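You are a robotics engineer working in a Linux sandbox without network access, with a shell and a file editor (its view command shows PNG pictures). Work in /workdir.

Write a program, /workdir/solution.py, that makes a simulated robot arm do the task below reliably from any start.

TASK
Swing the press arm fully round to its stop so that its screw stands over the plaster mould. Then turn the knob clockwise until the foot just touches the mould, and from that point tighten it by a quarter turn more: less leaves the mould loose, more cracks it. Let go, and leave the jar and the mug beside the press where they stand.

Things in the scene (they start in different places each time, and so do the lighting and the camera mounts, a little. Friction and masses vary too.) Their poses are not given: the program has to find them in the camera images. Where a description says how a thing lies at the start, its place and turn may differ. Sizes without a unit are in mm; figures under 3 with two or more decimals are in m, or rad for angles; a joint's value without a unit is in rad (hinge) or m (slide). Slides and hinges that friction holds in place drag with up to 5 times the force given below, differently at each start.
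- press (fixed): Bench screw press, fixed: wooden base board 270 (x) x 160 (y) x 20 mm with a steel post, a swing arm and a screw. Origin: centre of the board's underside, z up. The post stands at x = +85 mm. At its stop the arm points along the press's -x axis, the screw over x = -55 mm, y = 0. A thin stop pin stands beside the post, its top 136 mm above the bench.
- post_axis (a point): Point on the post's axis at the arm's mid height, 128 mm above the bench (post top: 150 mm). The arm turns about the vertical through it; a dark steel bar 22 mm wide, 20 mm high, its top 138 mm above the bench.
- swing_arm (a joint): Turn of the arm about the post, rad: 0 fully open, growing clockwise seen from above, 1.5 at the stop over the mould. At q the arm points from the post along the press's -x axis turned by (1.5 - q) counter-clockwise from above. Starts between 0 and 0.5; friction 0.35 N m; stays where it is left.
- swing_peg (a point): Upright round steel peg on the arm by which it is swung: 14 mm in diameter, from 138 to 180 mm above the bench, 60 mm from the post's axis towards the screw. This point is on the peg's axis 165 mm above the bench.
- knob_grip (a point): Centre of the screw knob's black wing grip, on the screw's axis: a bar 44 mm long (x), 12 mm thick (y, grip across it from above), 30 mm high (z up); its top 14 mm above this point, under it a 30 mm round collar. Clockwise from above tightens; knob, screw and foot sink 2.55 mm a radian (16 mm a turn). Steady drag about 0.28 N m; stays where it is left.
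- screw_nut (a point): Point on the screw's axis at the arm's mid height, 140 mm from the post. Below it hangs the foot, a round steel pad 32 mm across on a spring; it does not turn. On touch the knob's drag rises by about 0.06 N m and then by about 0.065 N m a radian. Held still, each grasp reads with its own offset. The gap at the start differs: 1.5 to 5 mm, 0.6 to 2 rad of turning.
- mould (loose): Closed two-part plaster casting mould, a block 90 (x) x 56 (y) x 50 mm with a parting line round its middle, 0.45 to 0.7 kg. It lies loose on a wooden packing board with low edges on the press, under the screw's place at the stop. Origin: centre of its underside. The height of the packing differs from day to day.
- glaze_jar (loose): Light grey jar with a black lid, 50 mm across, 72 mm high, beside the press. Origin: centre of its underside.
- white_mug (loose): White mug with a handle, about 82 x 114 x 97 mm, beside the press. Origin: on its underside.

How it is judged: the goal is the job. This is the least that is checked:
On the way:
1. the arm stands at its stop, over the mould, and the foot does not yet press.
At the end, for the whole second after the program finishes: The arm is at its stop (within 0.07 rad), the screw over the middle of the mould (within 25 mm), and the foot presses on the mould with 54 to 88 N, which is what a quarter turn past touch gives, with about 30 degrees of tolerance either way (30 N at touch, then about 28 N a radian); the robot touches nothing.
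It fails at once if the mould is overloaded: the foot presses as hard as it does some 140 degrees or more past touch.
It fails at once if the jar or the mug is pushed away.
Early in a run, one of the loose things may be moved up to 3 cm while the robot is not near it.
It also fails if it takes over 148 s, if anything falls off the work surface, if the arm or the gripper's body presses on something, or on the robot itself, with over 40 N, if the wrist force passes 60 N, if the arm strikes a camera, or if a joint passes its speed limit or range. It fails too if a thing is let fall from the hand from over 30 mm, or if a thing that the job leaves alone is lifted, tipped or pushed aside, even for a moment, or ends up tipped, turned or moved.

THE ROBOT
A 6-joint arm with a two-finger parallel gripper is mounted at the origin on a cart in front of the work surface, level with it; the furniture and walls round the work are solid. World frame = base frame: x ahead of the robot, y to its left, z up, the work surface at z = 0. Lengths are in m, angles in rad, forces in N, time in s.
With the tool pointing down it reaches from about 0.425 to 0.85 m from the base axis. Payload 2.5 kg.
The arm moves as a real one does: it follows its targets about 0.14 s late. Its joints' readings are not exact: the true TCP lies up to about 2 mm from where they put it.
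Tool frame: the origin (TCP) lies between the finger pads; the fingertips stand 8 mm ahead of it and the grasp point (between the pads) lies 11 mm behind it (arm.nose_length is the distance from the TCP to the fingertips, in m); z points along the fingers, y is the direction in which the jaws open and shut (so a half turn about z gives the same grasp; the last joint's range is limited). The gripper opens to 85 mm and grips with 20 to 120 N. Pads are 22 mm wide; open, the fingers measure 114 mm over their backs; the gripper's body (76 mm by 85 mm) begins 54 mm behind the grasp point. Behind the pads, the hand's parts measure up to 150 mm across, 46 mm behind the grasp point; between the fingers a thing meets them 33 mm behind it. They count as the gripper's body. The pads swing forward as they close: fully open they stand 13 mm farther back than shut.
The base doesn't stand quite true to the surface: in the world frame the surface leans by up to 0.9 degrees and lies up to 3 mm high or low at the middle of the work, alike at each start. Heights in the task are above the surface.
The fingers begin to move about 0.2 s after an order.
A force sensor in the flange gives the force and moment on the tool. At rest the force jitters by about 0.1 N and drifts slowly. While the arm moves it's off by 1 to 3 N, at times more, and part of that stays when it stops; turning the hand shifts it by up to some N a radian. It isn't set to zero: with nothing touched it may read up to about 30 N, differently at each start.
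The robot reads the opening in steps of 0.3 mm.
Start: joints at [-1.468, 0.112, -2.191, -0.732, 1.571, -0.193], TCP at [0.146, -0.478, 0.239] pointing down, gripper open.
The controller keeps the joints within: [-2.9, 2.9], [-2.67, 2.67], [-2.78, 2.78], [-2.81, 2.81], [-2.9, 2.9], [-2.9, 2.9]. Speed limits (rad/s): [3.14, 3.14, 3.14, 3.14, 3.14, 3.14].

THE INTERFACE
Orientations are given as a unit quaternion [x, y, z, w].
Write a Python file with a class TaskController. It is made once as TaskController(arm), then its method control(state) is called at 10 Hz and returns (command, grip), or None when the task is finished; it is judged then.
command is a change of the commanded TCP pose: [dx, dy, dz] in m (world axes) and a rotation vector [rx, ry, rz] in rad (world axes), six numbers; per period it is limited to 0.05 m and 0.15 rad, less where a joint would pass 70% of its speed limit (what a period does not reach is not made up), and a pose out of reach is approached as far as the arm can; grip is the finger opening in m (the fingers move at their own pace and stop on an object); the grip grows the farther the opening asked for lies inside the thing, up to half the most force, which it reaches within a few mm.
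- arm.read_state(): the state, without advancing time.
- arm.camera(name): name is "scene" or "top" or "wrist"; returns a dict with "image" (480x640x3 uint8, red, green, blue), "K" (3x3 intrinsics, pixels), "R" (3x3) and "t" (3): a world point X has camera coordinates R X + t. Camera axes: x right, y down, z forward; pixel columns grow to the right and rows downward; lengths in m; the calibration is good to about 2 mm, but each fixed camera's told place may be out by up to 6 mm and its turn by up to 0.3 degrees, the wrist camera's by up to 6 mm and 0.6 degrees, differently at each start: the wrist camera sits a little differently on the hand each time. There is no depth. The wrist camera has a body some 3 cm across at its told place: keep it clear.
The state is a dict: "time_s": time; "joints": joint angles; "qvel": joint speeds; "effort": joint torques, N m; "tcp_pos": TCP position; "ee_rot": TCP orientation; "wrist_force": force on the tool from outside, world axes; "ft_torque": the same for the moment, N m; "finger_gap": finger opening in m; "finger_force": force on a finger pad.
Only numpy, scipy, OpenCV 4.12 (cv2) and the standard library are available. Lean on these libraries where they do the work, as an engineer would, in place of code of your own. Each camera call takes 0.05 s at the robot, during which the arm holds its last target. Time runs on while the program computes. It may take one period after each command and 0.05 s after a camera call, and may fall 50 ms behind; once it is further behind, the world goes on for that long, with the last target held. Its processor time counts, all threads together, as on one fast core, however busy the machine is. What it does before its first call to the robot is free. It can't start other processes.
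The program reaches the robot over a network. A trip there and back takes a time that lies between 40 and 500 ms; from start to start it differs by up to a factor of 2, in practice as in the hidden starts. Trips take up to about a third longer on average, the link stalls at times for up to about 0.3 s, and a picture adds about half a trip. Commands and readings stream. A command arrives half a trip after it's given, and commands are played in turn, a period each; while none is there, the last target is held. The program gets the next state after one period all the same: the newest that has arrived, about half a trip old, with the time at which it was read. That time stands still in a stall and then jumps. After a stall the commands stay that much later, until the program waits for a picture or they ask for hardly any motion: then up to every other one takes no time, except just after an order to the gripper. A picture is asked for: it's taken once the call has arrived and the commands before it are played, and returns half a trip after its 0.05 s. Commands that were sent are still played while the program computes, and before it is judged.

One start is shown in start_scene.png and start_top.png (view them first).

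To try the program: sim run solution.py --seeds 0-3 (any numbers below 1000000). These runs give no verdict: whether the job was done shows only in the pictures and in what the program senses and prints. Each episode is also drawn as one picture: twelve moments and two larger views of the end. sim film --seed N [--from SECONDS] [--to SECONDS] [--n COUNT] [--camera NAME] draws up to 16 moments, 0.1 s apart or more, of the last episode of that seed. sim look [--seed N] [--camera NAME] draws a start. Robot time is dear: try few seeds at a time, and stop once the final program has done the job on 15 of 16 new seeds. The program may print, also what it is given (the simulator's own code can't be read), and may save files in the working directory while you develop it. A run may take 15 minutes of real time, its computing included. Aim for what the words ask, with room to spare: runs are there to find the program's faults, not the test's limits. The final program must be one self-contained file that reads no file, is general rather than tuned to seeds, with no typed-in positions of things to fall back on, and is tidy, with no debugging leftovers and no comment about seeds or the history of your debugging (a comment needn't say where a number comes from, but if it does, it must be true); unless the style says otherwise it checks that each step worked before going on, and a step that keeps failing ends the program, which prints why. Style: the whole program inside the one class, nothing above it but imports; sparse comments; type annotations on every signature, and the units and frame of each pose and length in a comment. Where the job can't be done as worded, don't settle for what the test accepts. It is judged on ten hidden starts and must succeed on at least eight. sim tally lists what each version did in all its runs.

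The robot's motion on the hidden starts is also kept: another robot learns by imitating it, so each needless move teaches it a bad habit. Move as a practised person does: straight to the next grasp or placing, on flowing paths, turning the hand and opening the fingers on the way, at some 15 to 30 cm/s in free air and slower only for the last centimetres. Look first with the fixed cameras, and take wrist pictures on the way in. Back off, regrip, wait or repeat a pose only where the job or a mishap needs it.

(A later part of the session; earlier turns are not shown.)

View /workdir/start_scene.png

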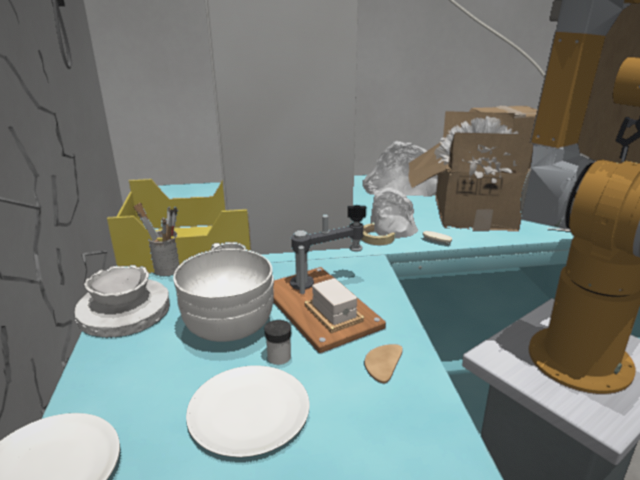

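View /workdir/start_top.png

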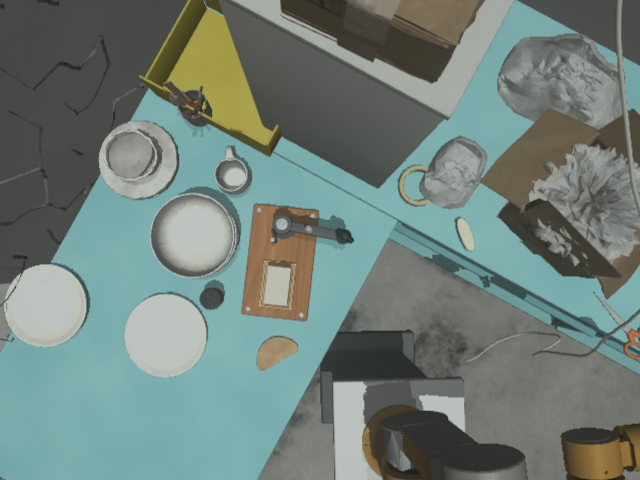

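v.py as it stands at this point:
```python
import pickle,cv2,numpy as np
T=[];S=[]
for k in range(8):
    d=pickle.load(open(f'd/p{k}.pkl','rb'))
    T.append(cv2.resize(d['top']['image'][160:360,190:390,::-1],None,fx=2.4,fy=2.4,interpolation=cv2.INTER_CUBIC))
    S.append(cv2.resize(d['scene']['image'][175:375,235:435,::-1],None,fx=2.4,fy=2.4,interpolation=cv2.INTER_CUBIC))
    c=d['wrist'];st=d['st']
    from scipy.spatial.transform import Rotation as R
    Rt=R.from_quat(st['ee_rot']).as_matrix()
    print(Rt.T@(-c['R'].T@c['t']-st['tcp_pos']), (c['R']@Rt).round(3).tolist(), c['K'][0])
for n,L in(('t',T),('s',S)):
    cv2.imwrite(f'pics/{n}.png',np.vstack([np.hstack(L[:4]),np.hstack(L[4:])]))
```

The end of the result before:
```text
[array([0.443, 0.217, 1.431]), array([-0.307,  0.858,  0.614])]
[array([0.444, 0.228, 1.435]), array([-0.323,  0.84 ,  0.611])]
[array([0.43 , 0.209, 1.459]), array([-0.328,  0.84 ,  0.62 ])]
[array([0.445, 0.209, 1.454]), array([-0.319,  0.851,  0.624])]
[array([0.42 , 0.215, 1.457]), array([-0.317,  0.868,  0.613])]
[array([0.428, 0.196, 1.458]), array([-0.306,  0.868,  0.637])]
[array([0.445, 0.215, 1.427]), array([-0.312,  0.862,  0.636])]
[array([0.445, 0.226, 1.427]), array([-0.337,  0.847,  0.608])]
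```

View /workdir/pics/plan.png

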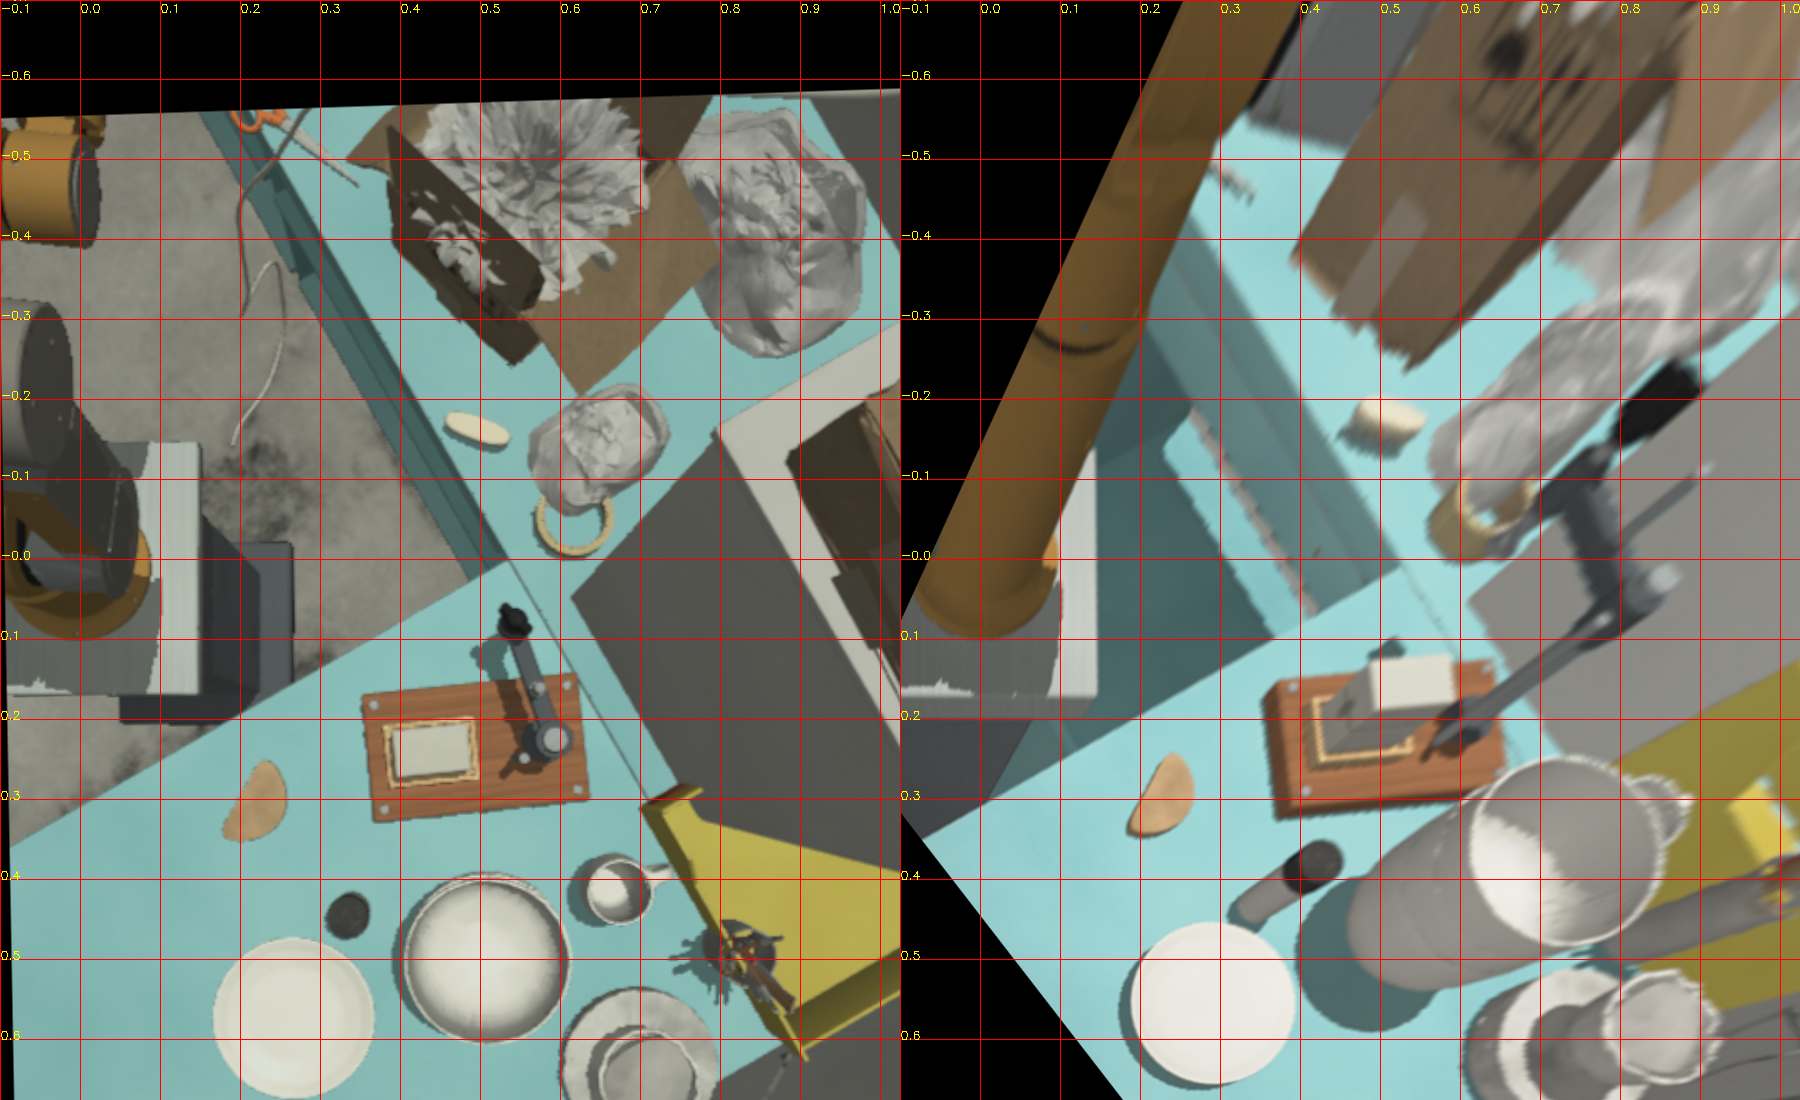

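```bash
cd /workdir; cat > probe2.py <<'E'
import numpy as np, pickle, time, glob, cv2, os
from scipy.spatial.transform import Rotation as Rot
def plan(c,img,z,x0,y0,res,nx,ny):
    H=c['K']@np.c_[c['R'][:,0]*res,c['R'][:,1]*res,c['R']@[x0,y0,z]+c['t']]
    return cv2.warpPerspective(img,H,(nx,ny),flags=cv2.INTER_LINEAR|cv2.WARP_INVERSE_MAP)
def proj(c,X):
    p=(np.asarray(X)@c['R'].T+c['t'])@c['K'].T
    return p[...,:2]/p[...,2:]
def u(a): return np.array([np.cos(a),np.sin(a)])
def coarse(c):
    res=.002
    im=plan(c,c['image'],.02,0,-.9,res,450,900)
    h=cv2.cvtColor(im,cv2.COLOR_RGB2HSV)
    m=cv2.inRange(h,(3,80,30),(22,255,255))
    cl=cv2.morphologyEx(m,cv2.MORPH_CLOSE,np.ones((5,5),np.uint8))
    best=None
    for k in cv2.findContours(cl,cv2.RETR_EXTERNAL,cv2.CHAIN_APPROX_SIMPLE)[0]:
        (x,y),(w,hh),a=cv2.minAreaRect(k)
        if w<hh: w,hh,a=hh,w,a+90
        e=abs(w*res-.27)+abs(hh*res-.16)
        if best is None or e<best[0]: best=(e,np.array([x*res,y*res-.9]),np.radians(a))
    e,p,a=best
    def val(img,P):
        q=proj(c,P).astype(np.float32); return cv2.remap(img,q[...,0],q[...,1],cv2.INTER_LINEAR)
    g=c['image'].max(2).astype(np.float32)
    sc=[]
    for yaw in(a,a+np.pi):
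        post=p+.085*u(yaw)
        qs=np.arange(-.2,1.7,.01); r=np.linspace(.02,.15,27)
        A=yaw+np.pi+1.5-qs
        P=np.stack([post[0]+np.cos(A)[:,None]*r,post[1]+np.sin(A)[:,None]*r,np.full((len(qs),27),.138)],-1)
        v=cv2.blur(val(g,P).mean(1)[:,None],(1,9))[:,0]
        sc.append((v.min(),np.arctan2(np.sin(yaw),np.cos(yaw)),qs[v.argmin()],post))
    return e,min(sc,key=lambda t:t[0])
def down(yaw): return Rot.from_euler('z',yaw)*Rot.from_euler('x',np.pi)
class TaskController:
    def __init__(s, arm):
        s.arm=arm; s.g=s.run(); s.log=[]; s.pics=[]; s.grip=.085
    def control(s, st):
        s.st=st
        r=next(s.g,None)
        s.log.append((st,s.p.copy(),s.yaw))
        if r is None: pickle.dump((s.log,s.pics),open(f'/workdir/d/w{s.tag}.pkl','wb'))
        return r
    def to(s,p,yaw):
        R=down(yaw); c=np.r_[p-s.p,(R*s.R.inv()).as_rotvec()]; s.p=np.array(p); s.R=R; s.yaw=yaw
        return c,s.grip
    def move(s,p,yaw,n):
        p0,y0=s.p,s.yaw
        for i in range(1,n+1):
            t=i/n; t=t*t*(3-2*t); yield s.to(p0+(p-p0)*t,y0+(yaw-y0)*t)
    def hold(s,n):
        for i in range(n): yield np.zeros(6),s.grip
    def pic(s,n):
        c=s.arm.camera(n); s.pics.append((n,c,s.arm.read_state())); return c
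    def run(s):
        c=s.pic('top'); st=s.arm.read_state(); s.tag=int(c['image'].sum()%100000)
        print(s.tag,st['tcp_pos'],st['joints'])
        e,(v,psi,q,post)=coarse(c); print(e,v,psi,q,post)
        s.p=st['tcp_pos'].copy(); s.R=Rot.from_quat(st['ee_rot']); x=s.R.as_matrix()[:,0]; s.yaw=np.arctan2(x[1],x[0])
        peg=post+.06*u(psi+np.pi+1.5-q)
        yaw=2.5
        goal=np.r_[peg-0.01*u(0),.29]
        r0,a0,z0,y0=np.hypot(*s.p[:2]),np.arctan2(s.p[1],s.p[0]),s.p[2],s.yaw
        r1,a1=np.hypot(*goal[:2]),np.arctan2(goal[1],goal[0])
        sm=lambda t:(lambda t:t*t*(3-2*t))(np.clip(t,0,1))
        N=45
        for i in range(1,N+1):
            t=sm(i/N); a=a0+(a1-a0)*t
            r=r0+(.45-r0)*sm(t/.3)+(r1-.45)*sm((t-.7)/.3)
            z=z0+(.37-z0)*sm(t/.35)+(goal[2]-.37)*sm((t-.55)/.45)
            yield s.to(np.r_[r*u(a),z],y0+(yaw-y0)*t)
        s.pic('wrist')
        yield from s.hold(5)
        s.pic('wrist'); s.pic('scene'); s.pic('top')
        print(s.arm.read_state()['joints'],s.arm.read_state()['tcp_pos']-s.p)
        k=np.r_[post-.14*u(psi),.29]
        yield from s.move(k,3.0,12)
        yield from s.hold(3)
        s.pic('wrist'); print(s.arm.read_state()['joints'])
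        s.grip=.04
        for i in range(60): yield s.to(s.p,s.yaw-.06)
        yield from s.hold(3)
        s.pic('wrist'); print(s.arm.read_state()['joints'])
E
python3 - <<'E'
import pickle,numpy as np
from probe2 import *
for k in range(8):
    e,(v,psi,q,post)=coarse(pickle.load(open(f'd/p{k}.pkl','rb'))['top'])
    peg=post+.06*u(psi+np.pi+1.5-q)
    print(k,round(e,4),v,round(psi,3),round(q,2),post.round(3),peg.round(3),'pillar',((np.array([.613,.048])-peg)@[.875,-.484]).round(3), 'r knob',np.hypot(*(post-.14*u(psi))))
E
```

```text
0 0.0066 74.63507 -0.103 0.21 [0.578 0.225] [0.555 0.169] pillar 0.109 r knob 0.4994459216053924
1 0.0061 85.43278 -0.422 0.36 [0.529 0.196] [0.484 0.156] pillar 0.165 r knob 0.47461060216680573
2 0.0058 81.39278 -0.16 0.14 [0.577 0.265] [0.555 0.209] pillar 0.129 r knob 0.5248019993955546
3 0.0063 89.91222 0.053 0.17 [0.541 0.185] [0.529 0.126] pillar 0.111 r knob 0.4384637757198097
4 0.0075 84.92867 0.255 0.42 [0.555 0.265] [0.541 0.207] pillar 0.14 r knob 0.47815576616739036
5 0.0078 86.23571 0.464 0.54 [0.586 0.331] [0.578 0.272] pillar 0.139 r knob 0.5337220333105178
6 0.0088 89.9871 0.111 0.26 [0.583 0.215] [0.57  0.157] pillar 0.09 r knob 0.48685617553081423
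7 0.0076 76.35542 -0.367 0.19 [0.585 0.201] [0.55  0.152] pillar 0.105 r knob 0.5194524966081593
```

```bash
cd /workdir; sim run probe2.py --seeds 0-2; ls d pics
```

```text
seed 0: ran (18.62 s)
  peaks (forces smoothed over 0.04 s; joint_speed as a share of its limit): {'wrist_N': 1.65, 'joint_speed': 0.23}
  printed:
    86411 [ 0.14529463 -0.47376733  0.23262007] [-1.46747727  0.11642251 -2.19827578 -0.72717939  1.57078596 -0.19249668]
    0.0060927124023437695 85.43278 -0.4222511150508981 0.3600000000000005 [0.52928635 0.19558151]
    [ 0.10978046 -0.00388397 -2.07291054 -0.4884099   1.58432927 -2.39029186] [ 0.00046059 -0.00451307  0.00668323]
    [ 0.34429867 -0.07792773 -2.14020743 -0.47844369  1.58122436 -2.65547721]
    [ 0.35709081 -0.08089291 -2.1598945  -0.51508551  1.55557595  0.95673137]
seed 1: ran (18.74 s)
  peaks (forces smoothed over 0.04 s; joint_speed as a share of its limit): {'wrist_N': 1.05, 'joint_speed': 0.24}
  printed:
    37728 [ 0.14529565 -0.47379894  0.23266336] [-1.46748059  0.11639383 -2.19822601 -0.7272116   1.57078313 -0.19250034]
    0.006619705200195336 74.63507 -0.10257990518378104 0.21000000000000035 [0.57767577 0.22491574]
    [ 0.1192475   0.19395533 -1.8505084  -0.46403877  1.58433481 -2.38082585] [ 0.00045767 -0.00447906  0.00664053]
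    [ 0.29306777 -0.00327119 -2.06955356 -0.48239855  1.58053241 -2.70674448]
    [ 0.30459454 -0.00737279 -2.09135389 -0.52114392  1.55603633  0.90384966]
seed 2: ran (19.58 s)
  peaks (forces smoothed over 0.04 s; joint_speed as a share of its limit): {'wrist_N': 1.12, 'joint_speed': 0.23}
  printed:
    80666 [ 0.14530243 -0.47383754  0.23272086] [-1.46747649  0.11635055 -2.19816764 -0.72725847  1.57078657 -0.19249845]
    0.005767318725585974 81.39278 -0.16023068488127137 0.1400000000000003 [0.5771131  0.26537573]
    [ 0.18900439  0.22808567 -1.80807812 -0.45699929  1.5848301  -2.31105989] [ 0.00049507 -0.00443646  0.00662696]
    [ 0.38359891  0.06729615 -1.99714795 -0.48102274  1.5814179  -2.61617216]
    [ 0.3952986   0.06370302 -2.01639422 -0.51682012  1.55578403  0.99421738]
seed 0 drawn, picture: /workdir/pics/film_11_0.png
seed 1 drawn, picture: /workdir/pics/film_11_1.png
seed 2 drawn, picture: /workdir/pics/film_11_2.png
3 run
d:
p0.pkl
p1.pkl
p2.pkl
p3.pkl
p4.pkl
p5.pkl
p6.pkl
p7.pkl
w37728.pkl
w80666.pkl
w86411.pkl

pics:
film_11_0.png
film_11_1.png
film_11_2.png
look_1.png
look_2.png
look_3.png
look_4.png
look_5.png
plan.png
s.png
t.png
```

```bash
cd /workdir; cat > v.py <<'E'
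import pickle,cv2,numpy as np
from scipy.spatial.transform import Rotation as Rot
np.set_printoptions(precision=4,suppress=True,linewidth=220)
rows=[]
for t in (86411,37728,80666):
    log,pics=pickle.load(open(f'd/w{t}.pkl','rb'))
    rows.append(np.hstack([pics[i][1]['image'][...,::-1] for i in (2,5,6)]))
    if t==86411:
        for st,p,y in log[::2]:
            R=Rot.from_quat(st['ee_rot']).as_matrix()
            print(round(st['time_s'],2),p,st['tcp_pos'],round(y,3),round(np.arctan2(R[1,0],R[0,0]),3),R[:2,2],st['wrist_force'].round(2),st['ft_torque'],round(st['finger_gap'],4))
        cv2.imwrite('pics/b.png',np.hstack([pics[i][1]['image'][...,::-1] for i in (3,4)]))
cv2.imwrite('pics/a.png',np.vstack(rows))
E
python3 v.py
```

View /workdir/pics/a.png

View /workdir/pics/film_11_1.png

```text
0.0 [ 0.1464 -0.4734  0.2326] [ 0.1453 -0.4738  0.2326] -1.269 -1.275 [-0.0017  0.0166] [  3.91   7.35 -12.3 ] [ 0.2414 -0.0147  0.0686] 0.0852
0.6 [ 0.1548 -0.4705  0.2332] [ 0.1453 -0.4738  0.2327] -1.227 -1.275 [-0.0017  0.0165] [  3.72   6.84 -12.2 ] [ 0.2298 -0.0022  0.0702] 0.0852
0.82 [ 0.1704 -0.4636  0.2363] [ 0.1453 -0.4738  0.2327] -1.145 -1.275 [-0.0017  0.0164] [  3.66   6.78 -12.3 ] [ 0.2223 -0.0116  0.0709] 0.0852
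1.01 [ 0.1913 -0.4512  0.2451] [ 0.146  -0.4756  0.2348] -1.029 -1.272 [-0.0001  0.0002] [  3.84   7.58 -12.72] [0.2555 0.0204 0.0641] 0.0852
1.24 [ 0.2157 -0.4321  0.2618] [ 0.1551 -0.4739  0.2384] -0.882 -1.225 [ 0.0015 -0.0126] [  2.47   7.61 -12.86] [0.2741 0.0371 0.066 ] 0.0849
1.4 [ 0.2416 -0.4064  0.2867] [ 0.1664 -0.4695  0.2412] -0.709 -1.167 [ 0.003  -0.0151] [  2.69   8.32 -13.36] [0.2774 0.0418 0.0719] 0.0849
1.64 [ 0.2678 -0.3757  0.3172] [ 0.1907 -0.4557  0.2509] -0.512 -1.035 [ 0.0052 -0.0146] [  2.23   6.96 -11.77] [0.2406 0.0574 0.0692] 0.0849
1.84 [ 0.2949 -0.343   0.3471] [ 0.2148 -0.4371  0.267 ] -0.296 -0.89 [ 0.0073 -0.0135] [  0.55   6.91 -13.24] [0.2059 0.1215 0.0649] 0.0849
2.0 [ 0.3251 -0.3111  0.3672] [ 0.2351 -0.4177  0.2857] -0.066 -0.756 [ 0.0093 -0.0127] [ -0.35   6.46 -12.73] [0.1799 0.1455 0.066 ] 0.0849
2.23 [ 0.355  -0.2765  0.37  ] [ 0.2646 -0.3845  0.3189] 0.176 -0.54 [ 0.0123 -0.0114] [ -2.51   5.84 -12.35] [0.1376 0.1712 0.0545] 0.0849
2.44 [ 0.382  -0.2379  0.37  ] [ 0.294  -0.3495  0.3516] 0.424 -0.309 [ 0.0154 -0.0098] [ -3.18   6.03 -13.38] [0.093  0.1944 0.056 ] 0.0849
2.59 [ 0.405  -0.1962  0.37  ] [ 0.3161 -0.3255  0.3687] 0.675 -0.139 [ 0.0172 -0.0081] [ -4.9    3.89 -12.34] [0.0464 0.2238 0.0563] 0.0849
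2.84 [ 0.4234 -0.1524  0.3688] [ 0.3533 -0.2827  0.3765] 0.926 0.16 [ 0.0173 -0.0016] [ -5.     1.59 -12.53] [-0.0496  0.2167  0.0522] 0.0849
3.05 [ 0.4369 -0.1079  0.3603] [ 0.3758 -0.2512  0.3764] 1.171 0.365 [0.0165 0.0024] [ -5.49  -0.77 -11.99] [-0.1326  0.2038  0.0434] 0.0849
3.23 [ 0.4456 -0.0639  0.3467] [ 0.3963 -0.217   0.3764] 1.408 0.576 [0.0156 0.006 ] [ -5.23  -2.51 -12.06] [-0.1636  0.1638  0.0593] 0.0849
3.42 [ 0.4562 -0.022   0.3314] [ 0.4158 -0.1759  0.3763] 1.631 0.816 [0.014  0.0093] [ -5.76  -3.33 -12.11] [-0.2167  0.1109  0.0565] 0.0849
3.64 [0.468  0.0183 0.317 ] [ 0.433  -0.126   0.3717] 1.838 1.094 [0.0131 0.0115] [ -4.52  -5.03 -13.56] [-0.2539  0.0454  0.0622] 0.0849
3.83 [0.4771 0.0562 0.3053] [ 0.4428 -0.0836  0.3601] 2.024 1.324 [0.0096 0.0139] [ -2.17  -6.58 -11.84] [-0.278  -0.0013  0.0708] 0.0849
3.99 [0.4814 0.0902 0.2973] [ 0.4501 -0.0497  0.3485] 2.184 1.506 [0.0069 0.0152] [ -1.92  -5.84 -11.71] [-0.275  -0.0371  0.0656] 0.0849
4.22 [0.4814 0.1182 0.2926] [ 0.4634 -0.002   0.331 ] 2.317 1.756 [0.0022 0.0165] [  0.52  -8.94 -12.02] [-0.286  -0.1328  0.0782] 0.0849
4.37 [0.4786 0.139  0.2906] [0.471  0.026  0.3214] 2.416 1.896 [-0.0006  0.0169] [  0.56  -7.6  -12.95] [-0.275  -0.1725  0.075 ] 0.0849
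4.59 [0.4754 0.1518 0.29  ] [0.4783 0.0673 0.3084] 2.478 2.095 [-0.0068  0.0171] [  3.29  -7.96 -13.3 ] [-0.2606 -0.2164  0.0826] 0.0849
4.83 [0.4741 0.1561 0.29  ] [0.4807 0.1035 0.301 ] 2.5 2.266 [-0.0095  0.0163] [  4.25  -7.82 -13.28] [-0.2204 -0.2679  0.0814] 0.0849
5.68 [0.4741 0.1561 0.29  ] [0.4746 0.1514 0.2967] 2.5 2.5 [-0.0113  0.0124] [  6.01  -7.51 -12.39] [-0.1868 -0.3152  0.0969] 0.0849
5.91 [0.4741 0.1561 0.29  ] [0.4746 0.1515 0.2967] 2.5 2.5 [-0.0113  0.0124] [  5.81  -7.27 -12.72] [-0.1901 -0.3104  0.0855] 0.0849
6.08 [0.4727 0.158  0.29  ] [0.4746 0.1516 0.2967] 2.51 2.5 [-0.0113  0.0124] [  5.73  -7.58 -12.47] [-0.184 -0.307  0.091] 0.0849
8.24 [0.4628 0.1713 0.29  ] [0.4745 0.1516 0.2967] 2.578 2.5 [-0.0112  0.0124] [  5.81  -7.34 -12.45] [-0.1836 -0.312   0.0884] 0.0849
8.37 [0.4468 0.1925 0.29  ] [0.4745 0.1516 0.2967] 2.688 2.5 [-0.0112  0.0124] [  5.92  -7.43 -12.87] [-0.1816 -0.309   0.094 ] 0.0849
8.63 [0.4289 0.2165 0.29  ] [0.4731 0.1545 0.2966] 2.812 2.516 [-0.0115  0.0122] [  6.46  -8.46 -13.25] [-0.2146 -0.3391  0.0912] 0.0849
8.82 [0.4129 0.2378 0.29  ] [0.4636 0.1672 0.2969] 2.922 2.58 [-0.0111  0.0116] [  6.61  -7.03 -13.6 ] [-0.1835 -0.3405  0.0865] 0.0849
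9.0 [0.403  0.2511 0.29  ] [0.4506 0.1845 0.2971] 2.99 2.669 [-0.0115  0.0106] [  6.84  -7.41 -11.98] [-0.1603 -0.3356  0.0931] 0.0849
9.18 [0.4016 0.253  0.29  ] [0.4345 0.2059 0.2972] 3.0 2.778 [-0.0126  0.0096] [  7.05  -5.66 -12.3 ] [-0.0645 -0.3062  0.0985] 0.0849
9.42 [0.4016 0.253  0.29  ] [0.4176 0.2281 0.2969] 3.0 2.894 [-0.0146  0.0075] [  8.19  -5.61 -12.2 ] [-0.0785 -0.3587  0.0926] 0.0849
10.28 [0.4016 0.253  0.29  ] [0.4021 0.2484 0.2967] 2.88 3.0 [-0.0158  0.0054] [  9.24  -4.79 -12.36] [-0.0639 -0.3715  0.0953] 0.0849
10.47 [0.4016 0.253  0.29  ] [0.4021 0.2484 0.2967] 2.76 3.0 [-0.0158  0.0054] [  9.18  -4.83 -12.04] [-0.0647 -0.3834  0.0929] 0.0849
10.68 [0.4016 0.253  0.29  ] [0.402  0.2484 0.2967] 2.64 2.997 [-0.0158  0.0054] [  9.3   -4.92 -11.98] [-0.06   -0.3757  0.1042] 0.0849
10.87 [0.4016 0.253  0.29  ] [0.4016 0.2483 0.2963] 2.52 2.915 [-0.0165  0.0052] [  8.09  -5.49 -12.44] [-0.0691 -0.3555  0.0878] 0.076
11.03 [0.4016 0.253  0.29  ] [0.4012 0.2482 0.2959] 2.4 2.833 [-0.0172  0.0054] [  8.07  -6.13 -12.45] [-0.0968 -0.3595  0.0961] 0.0525
11.26 [0.4016 0.253  0.29  ] [0.4011 0.2485 0.296 ] 2.28 2.701 [-0.0158  0.0073] [  6.74  -6.97 -12.34] [-0.1348 -0.3408  0.096 ] 0.0399
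11.47 [0.4016 0.253  0.29  ] [0.401  0.2486 0.296 ] 2.16 2.571 [-0.0144  0.009 ] [  6.61  -7.   -13.61] [-0.1557 -0.3445  0.0948] 0.0399
11.69 [0.4016 0.253  0.29  ] [0.401  0.2486 0.296 ] 2.04 2.441 [-0.0128  0.0104] [  5.31  -7.86 -11.91] [-0.1853 -0.3132  0.089 ] 0.0399
11.89 [0.4016 0.253  0.29  ] [0.401  0.2486 0.296 ] 1.92 2.321 [-0.0111  0.0116] [  5.4   -8.36 -12.89] [-0.211  -0.2889  0.0933] 0.0399
12.07 [0.4016 0.253  0.29  ] [0.401  0.2486 0.296 ] 1.8 2.211 [-0.0095  0.0125] [  4.07  -7.44 -12.61] [-0.2279 -0.2646  0.0817] 0.0399
12.28 [0.4016 0.253  0.29  ] [0.401  0.2486 0.296 ] 1.68 2.086 [-0.0076  0.0133] [  2.79  -7.76 -12.66] [-0.2387 -0.2242  0.0833] 0.0399
12.48 [0.4016 0.253  0.29  ] [0.4011 0.2486 0.296 ] 1.56 1.966 [-0.0057  0.0139] [  2.23  -7.49 -12.09] [-0.2615 -0.2185  0.0712] 0.0399
12.68 [0.4016 0.253  0.29  ] [0.4011 0.2486 0.296 ] 1.44 1.851 [-0.0039  0.0146] [  0.94  -7.94 -12.7 ] [-0.2628 -0.1719  0.0778] 0.0399
12.88 [0.4016 0.253  0.29  ] [0.4011 0.2487 0.296 ] 1.32 1.726 [-0.002   0.0153] [ -0.09  -7.36 -12.23] [-0.2778 -0.1247  0.0747] 0.0399
13.07 [0.4016 0.253  0.29  ] [0.4012 0.2486 0.296 ] 1.2 1.61 [-0.0003  0.0156] [ -0.04  -6.97 -12.58] [-0.2756 -0.1048  0.067 ] 0.0399
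13.19 [0.4016 0.253  0.29  ] [0.4012 0.2485 0.296 ] 1.08 1.54 [0.0009 0.0153] [ -0.97  -6.67 -12.31] [-0.285  -0.0899  0.0647] 0.0399
13.42 [0.4016 0.253  0.29  ] [0.4014 0.2482 0.296 ] 0.96 1.404 [0.0031 0.0147] [ -2.13  -5.74 -12.35] [-0.2728 -0.0233  0.0593] 0.0399
13.66 [0.4016 0.253  0.29  ] [0.4014 0.2482 0.296 ] 0.84 1.259 [0.0053 0.0137] [ -2.76  -5.92 -12.55] [-0.2718  0.0027  0.0635] 0.0399
13.87 [0.4016 0.253  0.29  ] [0.4014 0.2482 0.296 ] 0.72 1.134 [0.007  0.0126] [ -4.04  -4.72 -12.08] [-0.233   0.0378  0.0665] 0.0399
14.09 [0.4016 0.253  0.29  ] [0.4014 0.2482 0.296 ] 0.6 0.999 [0.0088 0.0111] [ -4.57  -3.91 -12.19] [-0.2316  0.0783  0.0538] 0.0399
14.28 [0.4016 0.253  0.29  ] [0.4014 0.2482 0.2961] 0.48 0.884 [0.0101 0.0097] [ -4.51  -3.25 -12.53] [-0.218   0.0883  0.0595] 0.0399
14.46 [0.4016 0.253  0.29  ] [0.4014 0.2482 0.2961] 0.36 0.779 [0.0112 0.0084] [ -4.62  -2.78 -12.69] [-0.2012  0.1156  0.0575] 0.0399
14.68 [0.4016 0.253  0.29  ] [0.4014 0.2482 0.2962] 0.24 0.644 [0.0126 0.0065] [ -5.12  -1.12 -12.67] [-0.1573  0.1382  0.0548] 0.0399
14.83 [0.4016 0.253  0.29  ] [0.4014 0.2482 0.2962] 0.12 0.554 [0.0132 0.0051] [ -5.57  -0.89 -12.72] [-0.1411  0.1442  0.0513] 0.0399
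15.09 [0.4016 0.253  0.29  ] [0.4013 0.2482 0.2963] -0.0 0.399 [0.0141 0.0027] [ -5.51   0.83 -12.14] [-0.0918  0.1722  0.0521] 0.0399
15.22 [0.4016 0.253  0.29  ] [0.4012 0.2482 0.2962] -0.12 0.319 [0.0146 0.0015] [ -4.89   1.26 -12.16] [-0.0866  0.1787  0.0572] 0.0399
15.47 [0.4016 0.253  0.29  ] [0.4011 0.2481 0.2963] -0.24 0.169 [ 0.0154 -0.0007] [ -4.82   1.96 -12.62] [-0.0423  0.1999  0.0558] 0.0399
15.63 [0.4016 0.253  0.29  ] [0.4013 0.2482 0.2966] -0.36 0.074 [ 0.0167 -0.0018] [ -3.83   2.82 -12.64] [-0.0052  0.1858  0.0551] 0.0399
15.87 [0.4016 0.253  0.29  ] [0.4013 0.2482 0.2969] -0.48 -0.066 [ 0.0166 -0.0039] [ -3.89   4.35 -12.7 ] [0.0275 0.2048 0.0485] 0.0399
16.07 [0.4016 0.253  0.29  ] [0.4013 0.2482 0.2969] -0.6 -0.191 [ 0.0159 -0.0059] [ -3.25   4.49 -12.29] [0.0707 0.1819 0.0519] 0.0399
16.24 [0.4016 0.253  0.29  ] [0.4013 0.2482 0.2969] -0.6 -0.291 [ 0.0152 -0.0074] [ -2.83   4.84 -12.42] [0.0858 0.1771 0.0562] 0.0399
16.48 [0.4016 0.253  0.29  ] [0.4013 0.2482 0.2969] -0.6 -0.436 [ 0.014  -0.0095] [ -1.64   5.81 -12.93] [0.1286 0.1664 0.055 ] 0.0399
```

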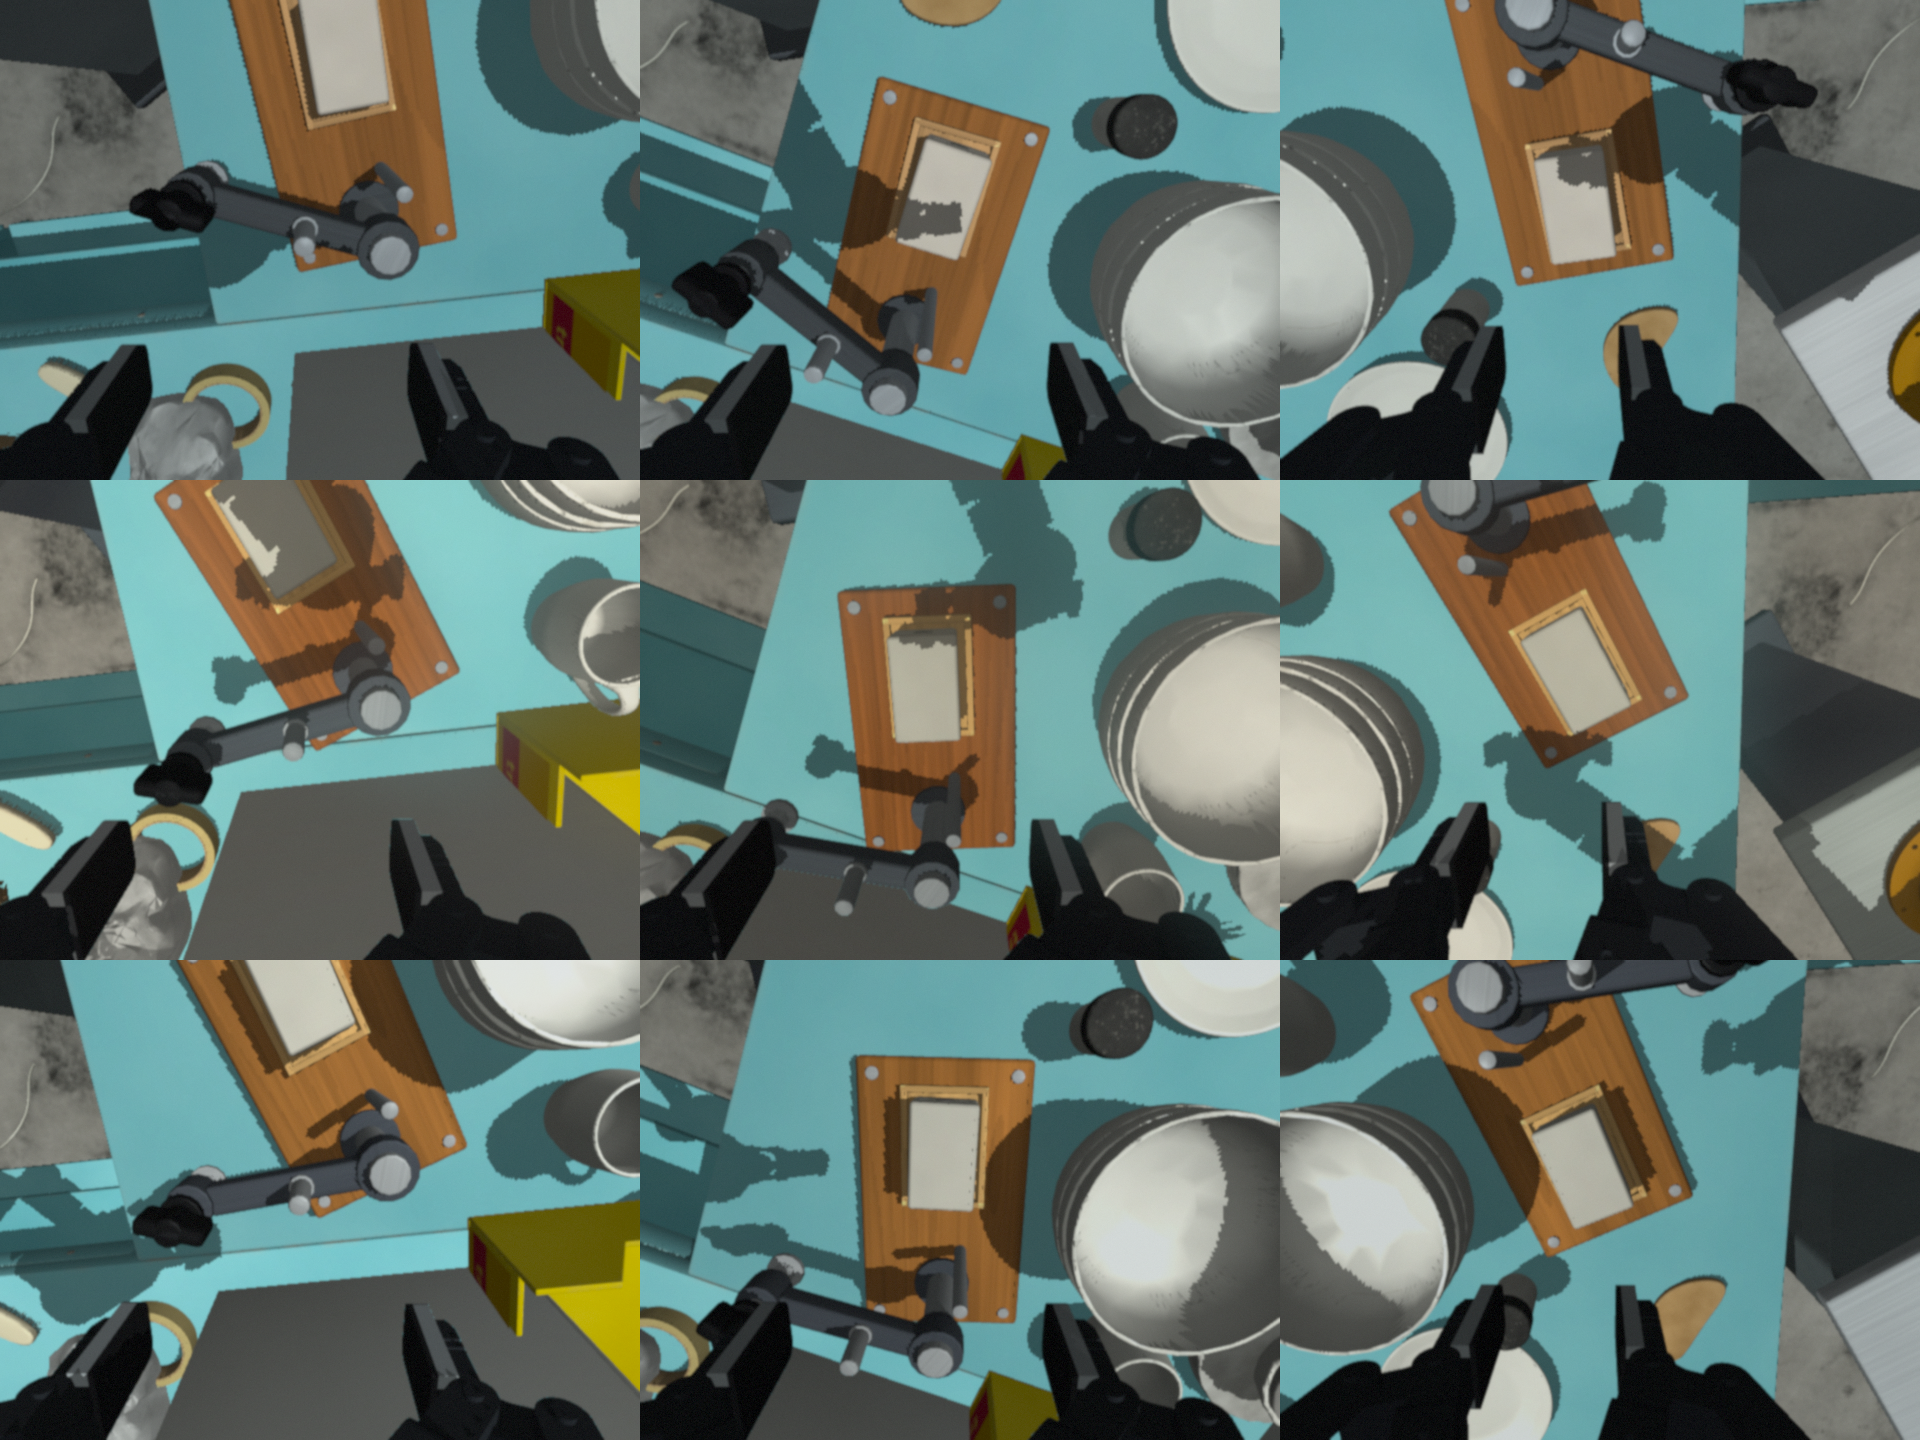

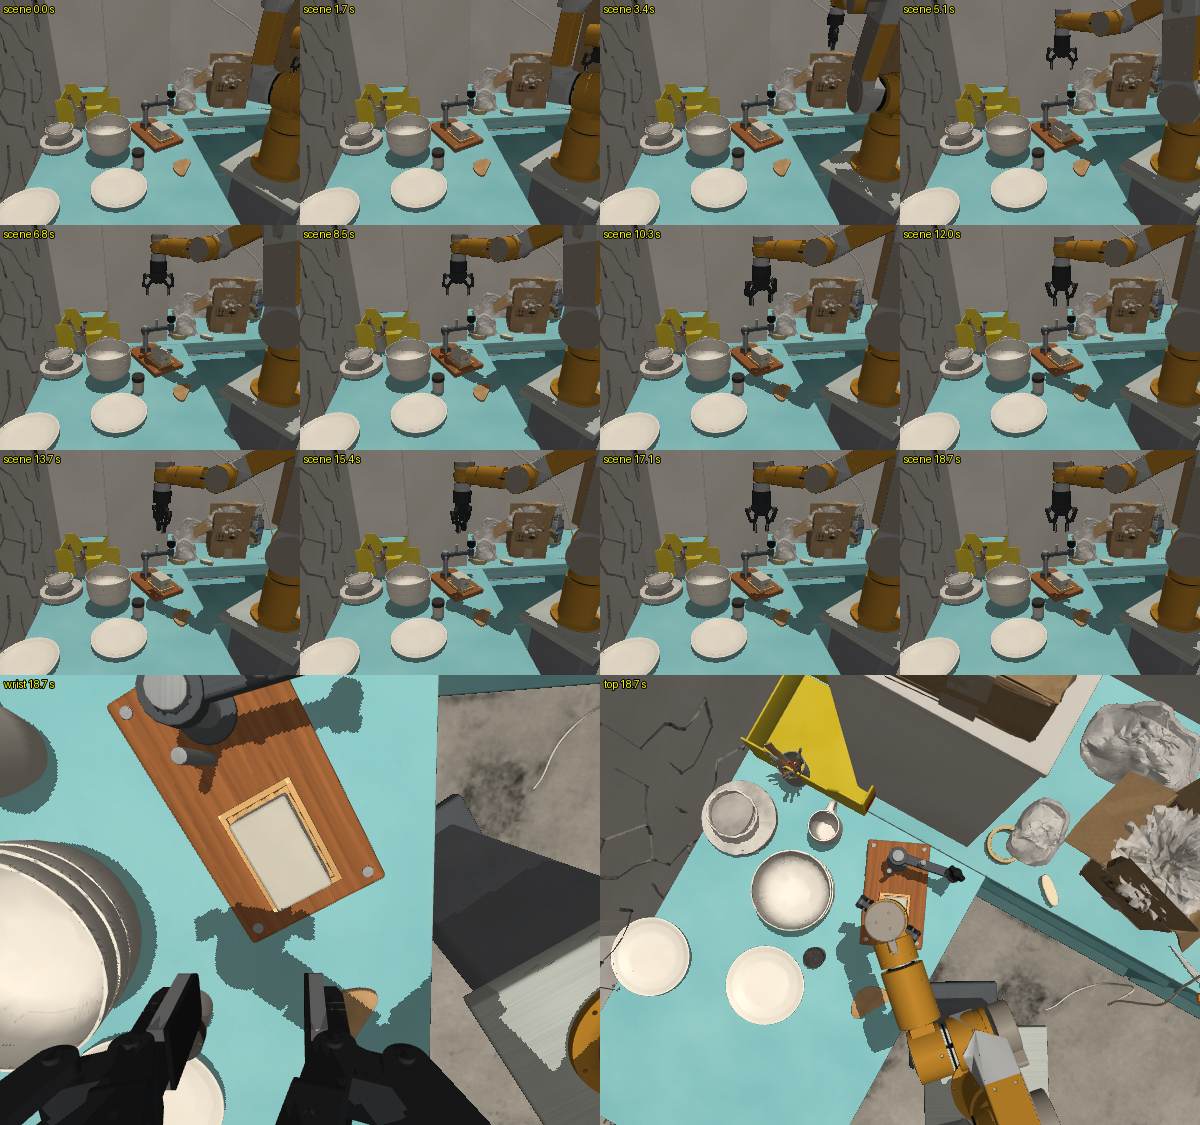

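```bash
cd /workdir; cat > v.py <<'E'
import pickle,cv2,numpy as np
def z(im,x,y,w,h,f): 
    im=(255*(im[y:y+h,x:x+w,::-1]/255.)**.6).astype(np.uint8)
    return cv2.resize(im,None,fx=f,fy=f,interpolation=cv2.INTER_CUBIC)
P=[pickle.load(open(f'd/w{t}.pkl','rb'))[1] for t in (86411,37728,80666)]
a=z(P[0][2][1]['image'],120,140,320,150,3);b=z(P[1][2][1]['image'],120,180,320,150,3)
c=z(P[0][5][1]['image'],20,210,320,210,3);d=z(P[0][6][1]['image'],220,0,320,210,3)
e=z(P[2][2][1]['image'],0,320,640,160,3)
cv2.imwrite('pics/a.png',np.vstack([np.hstack([a,b]),np.hstack([c,d]),e]))
for p in P:
    c=p[3][1]
s=P[1][3][1]['image']
cv2.imwrite('pics/b.png',z(s,260,30,200,260,5))
E
python3 v.py
```

View /workdir/pics/a.png

View /workdir/pics/b.png

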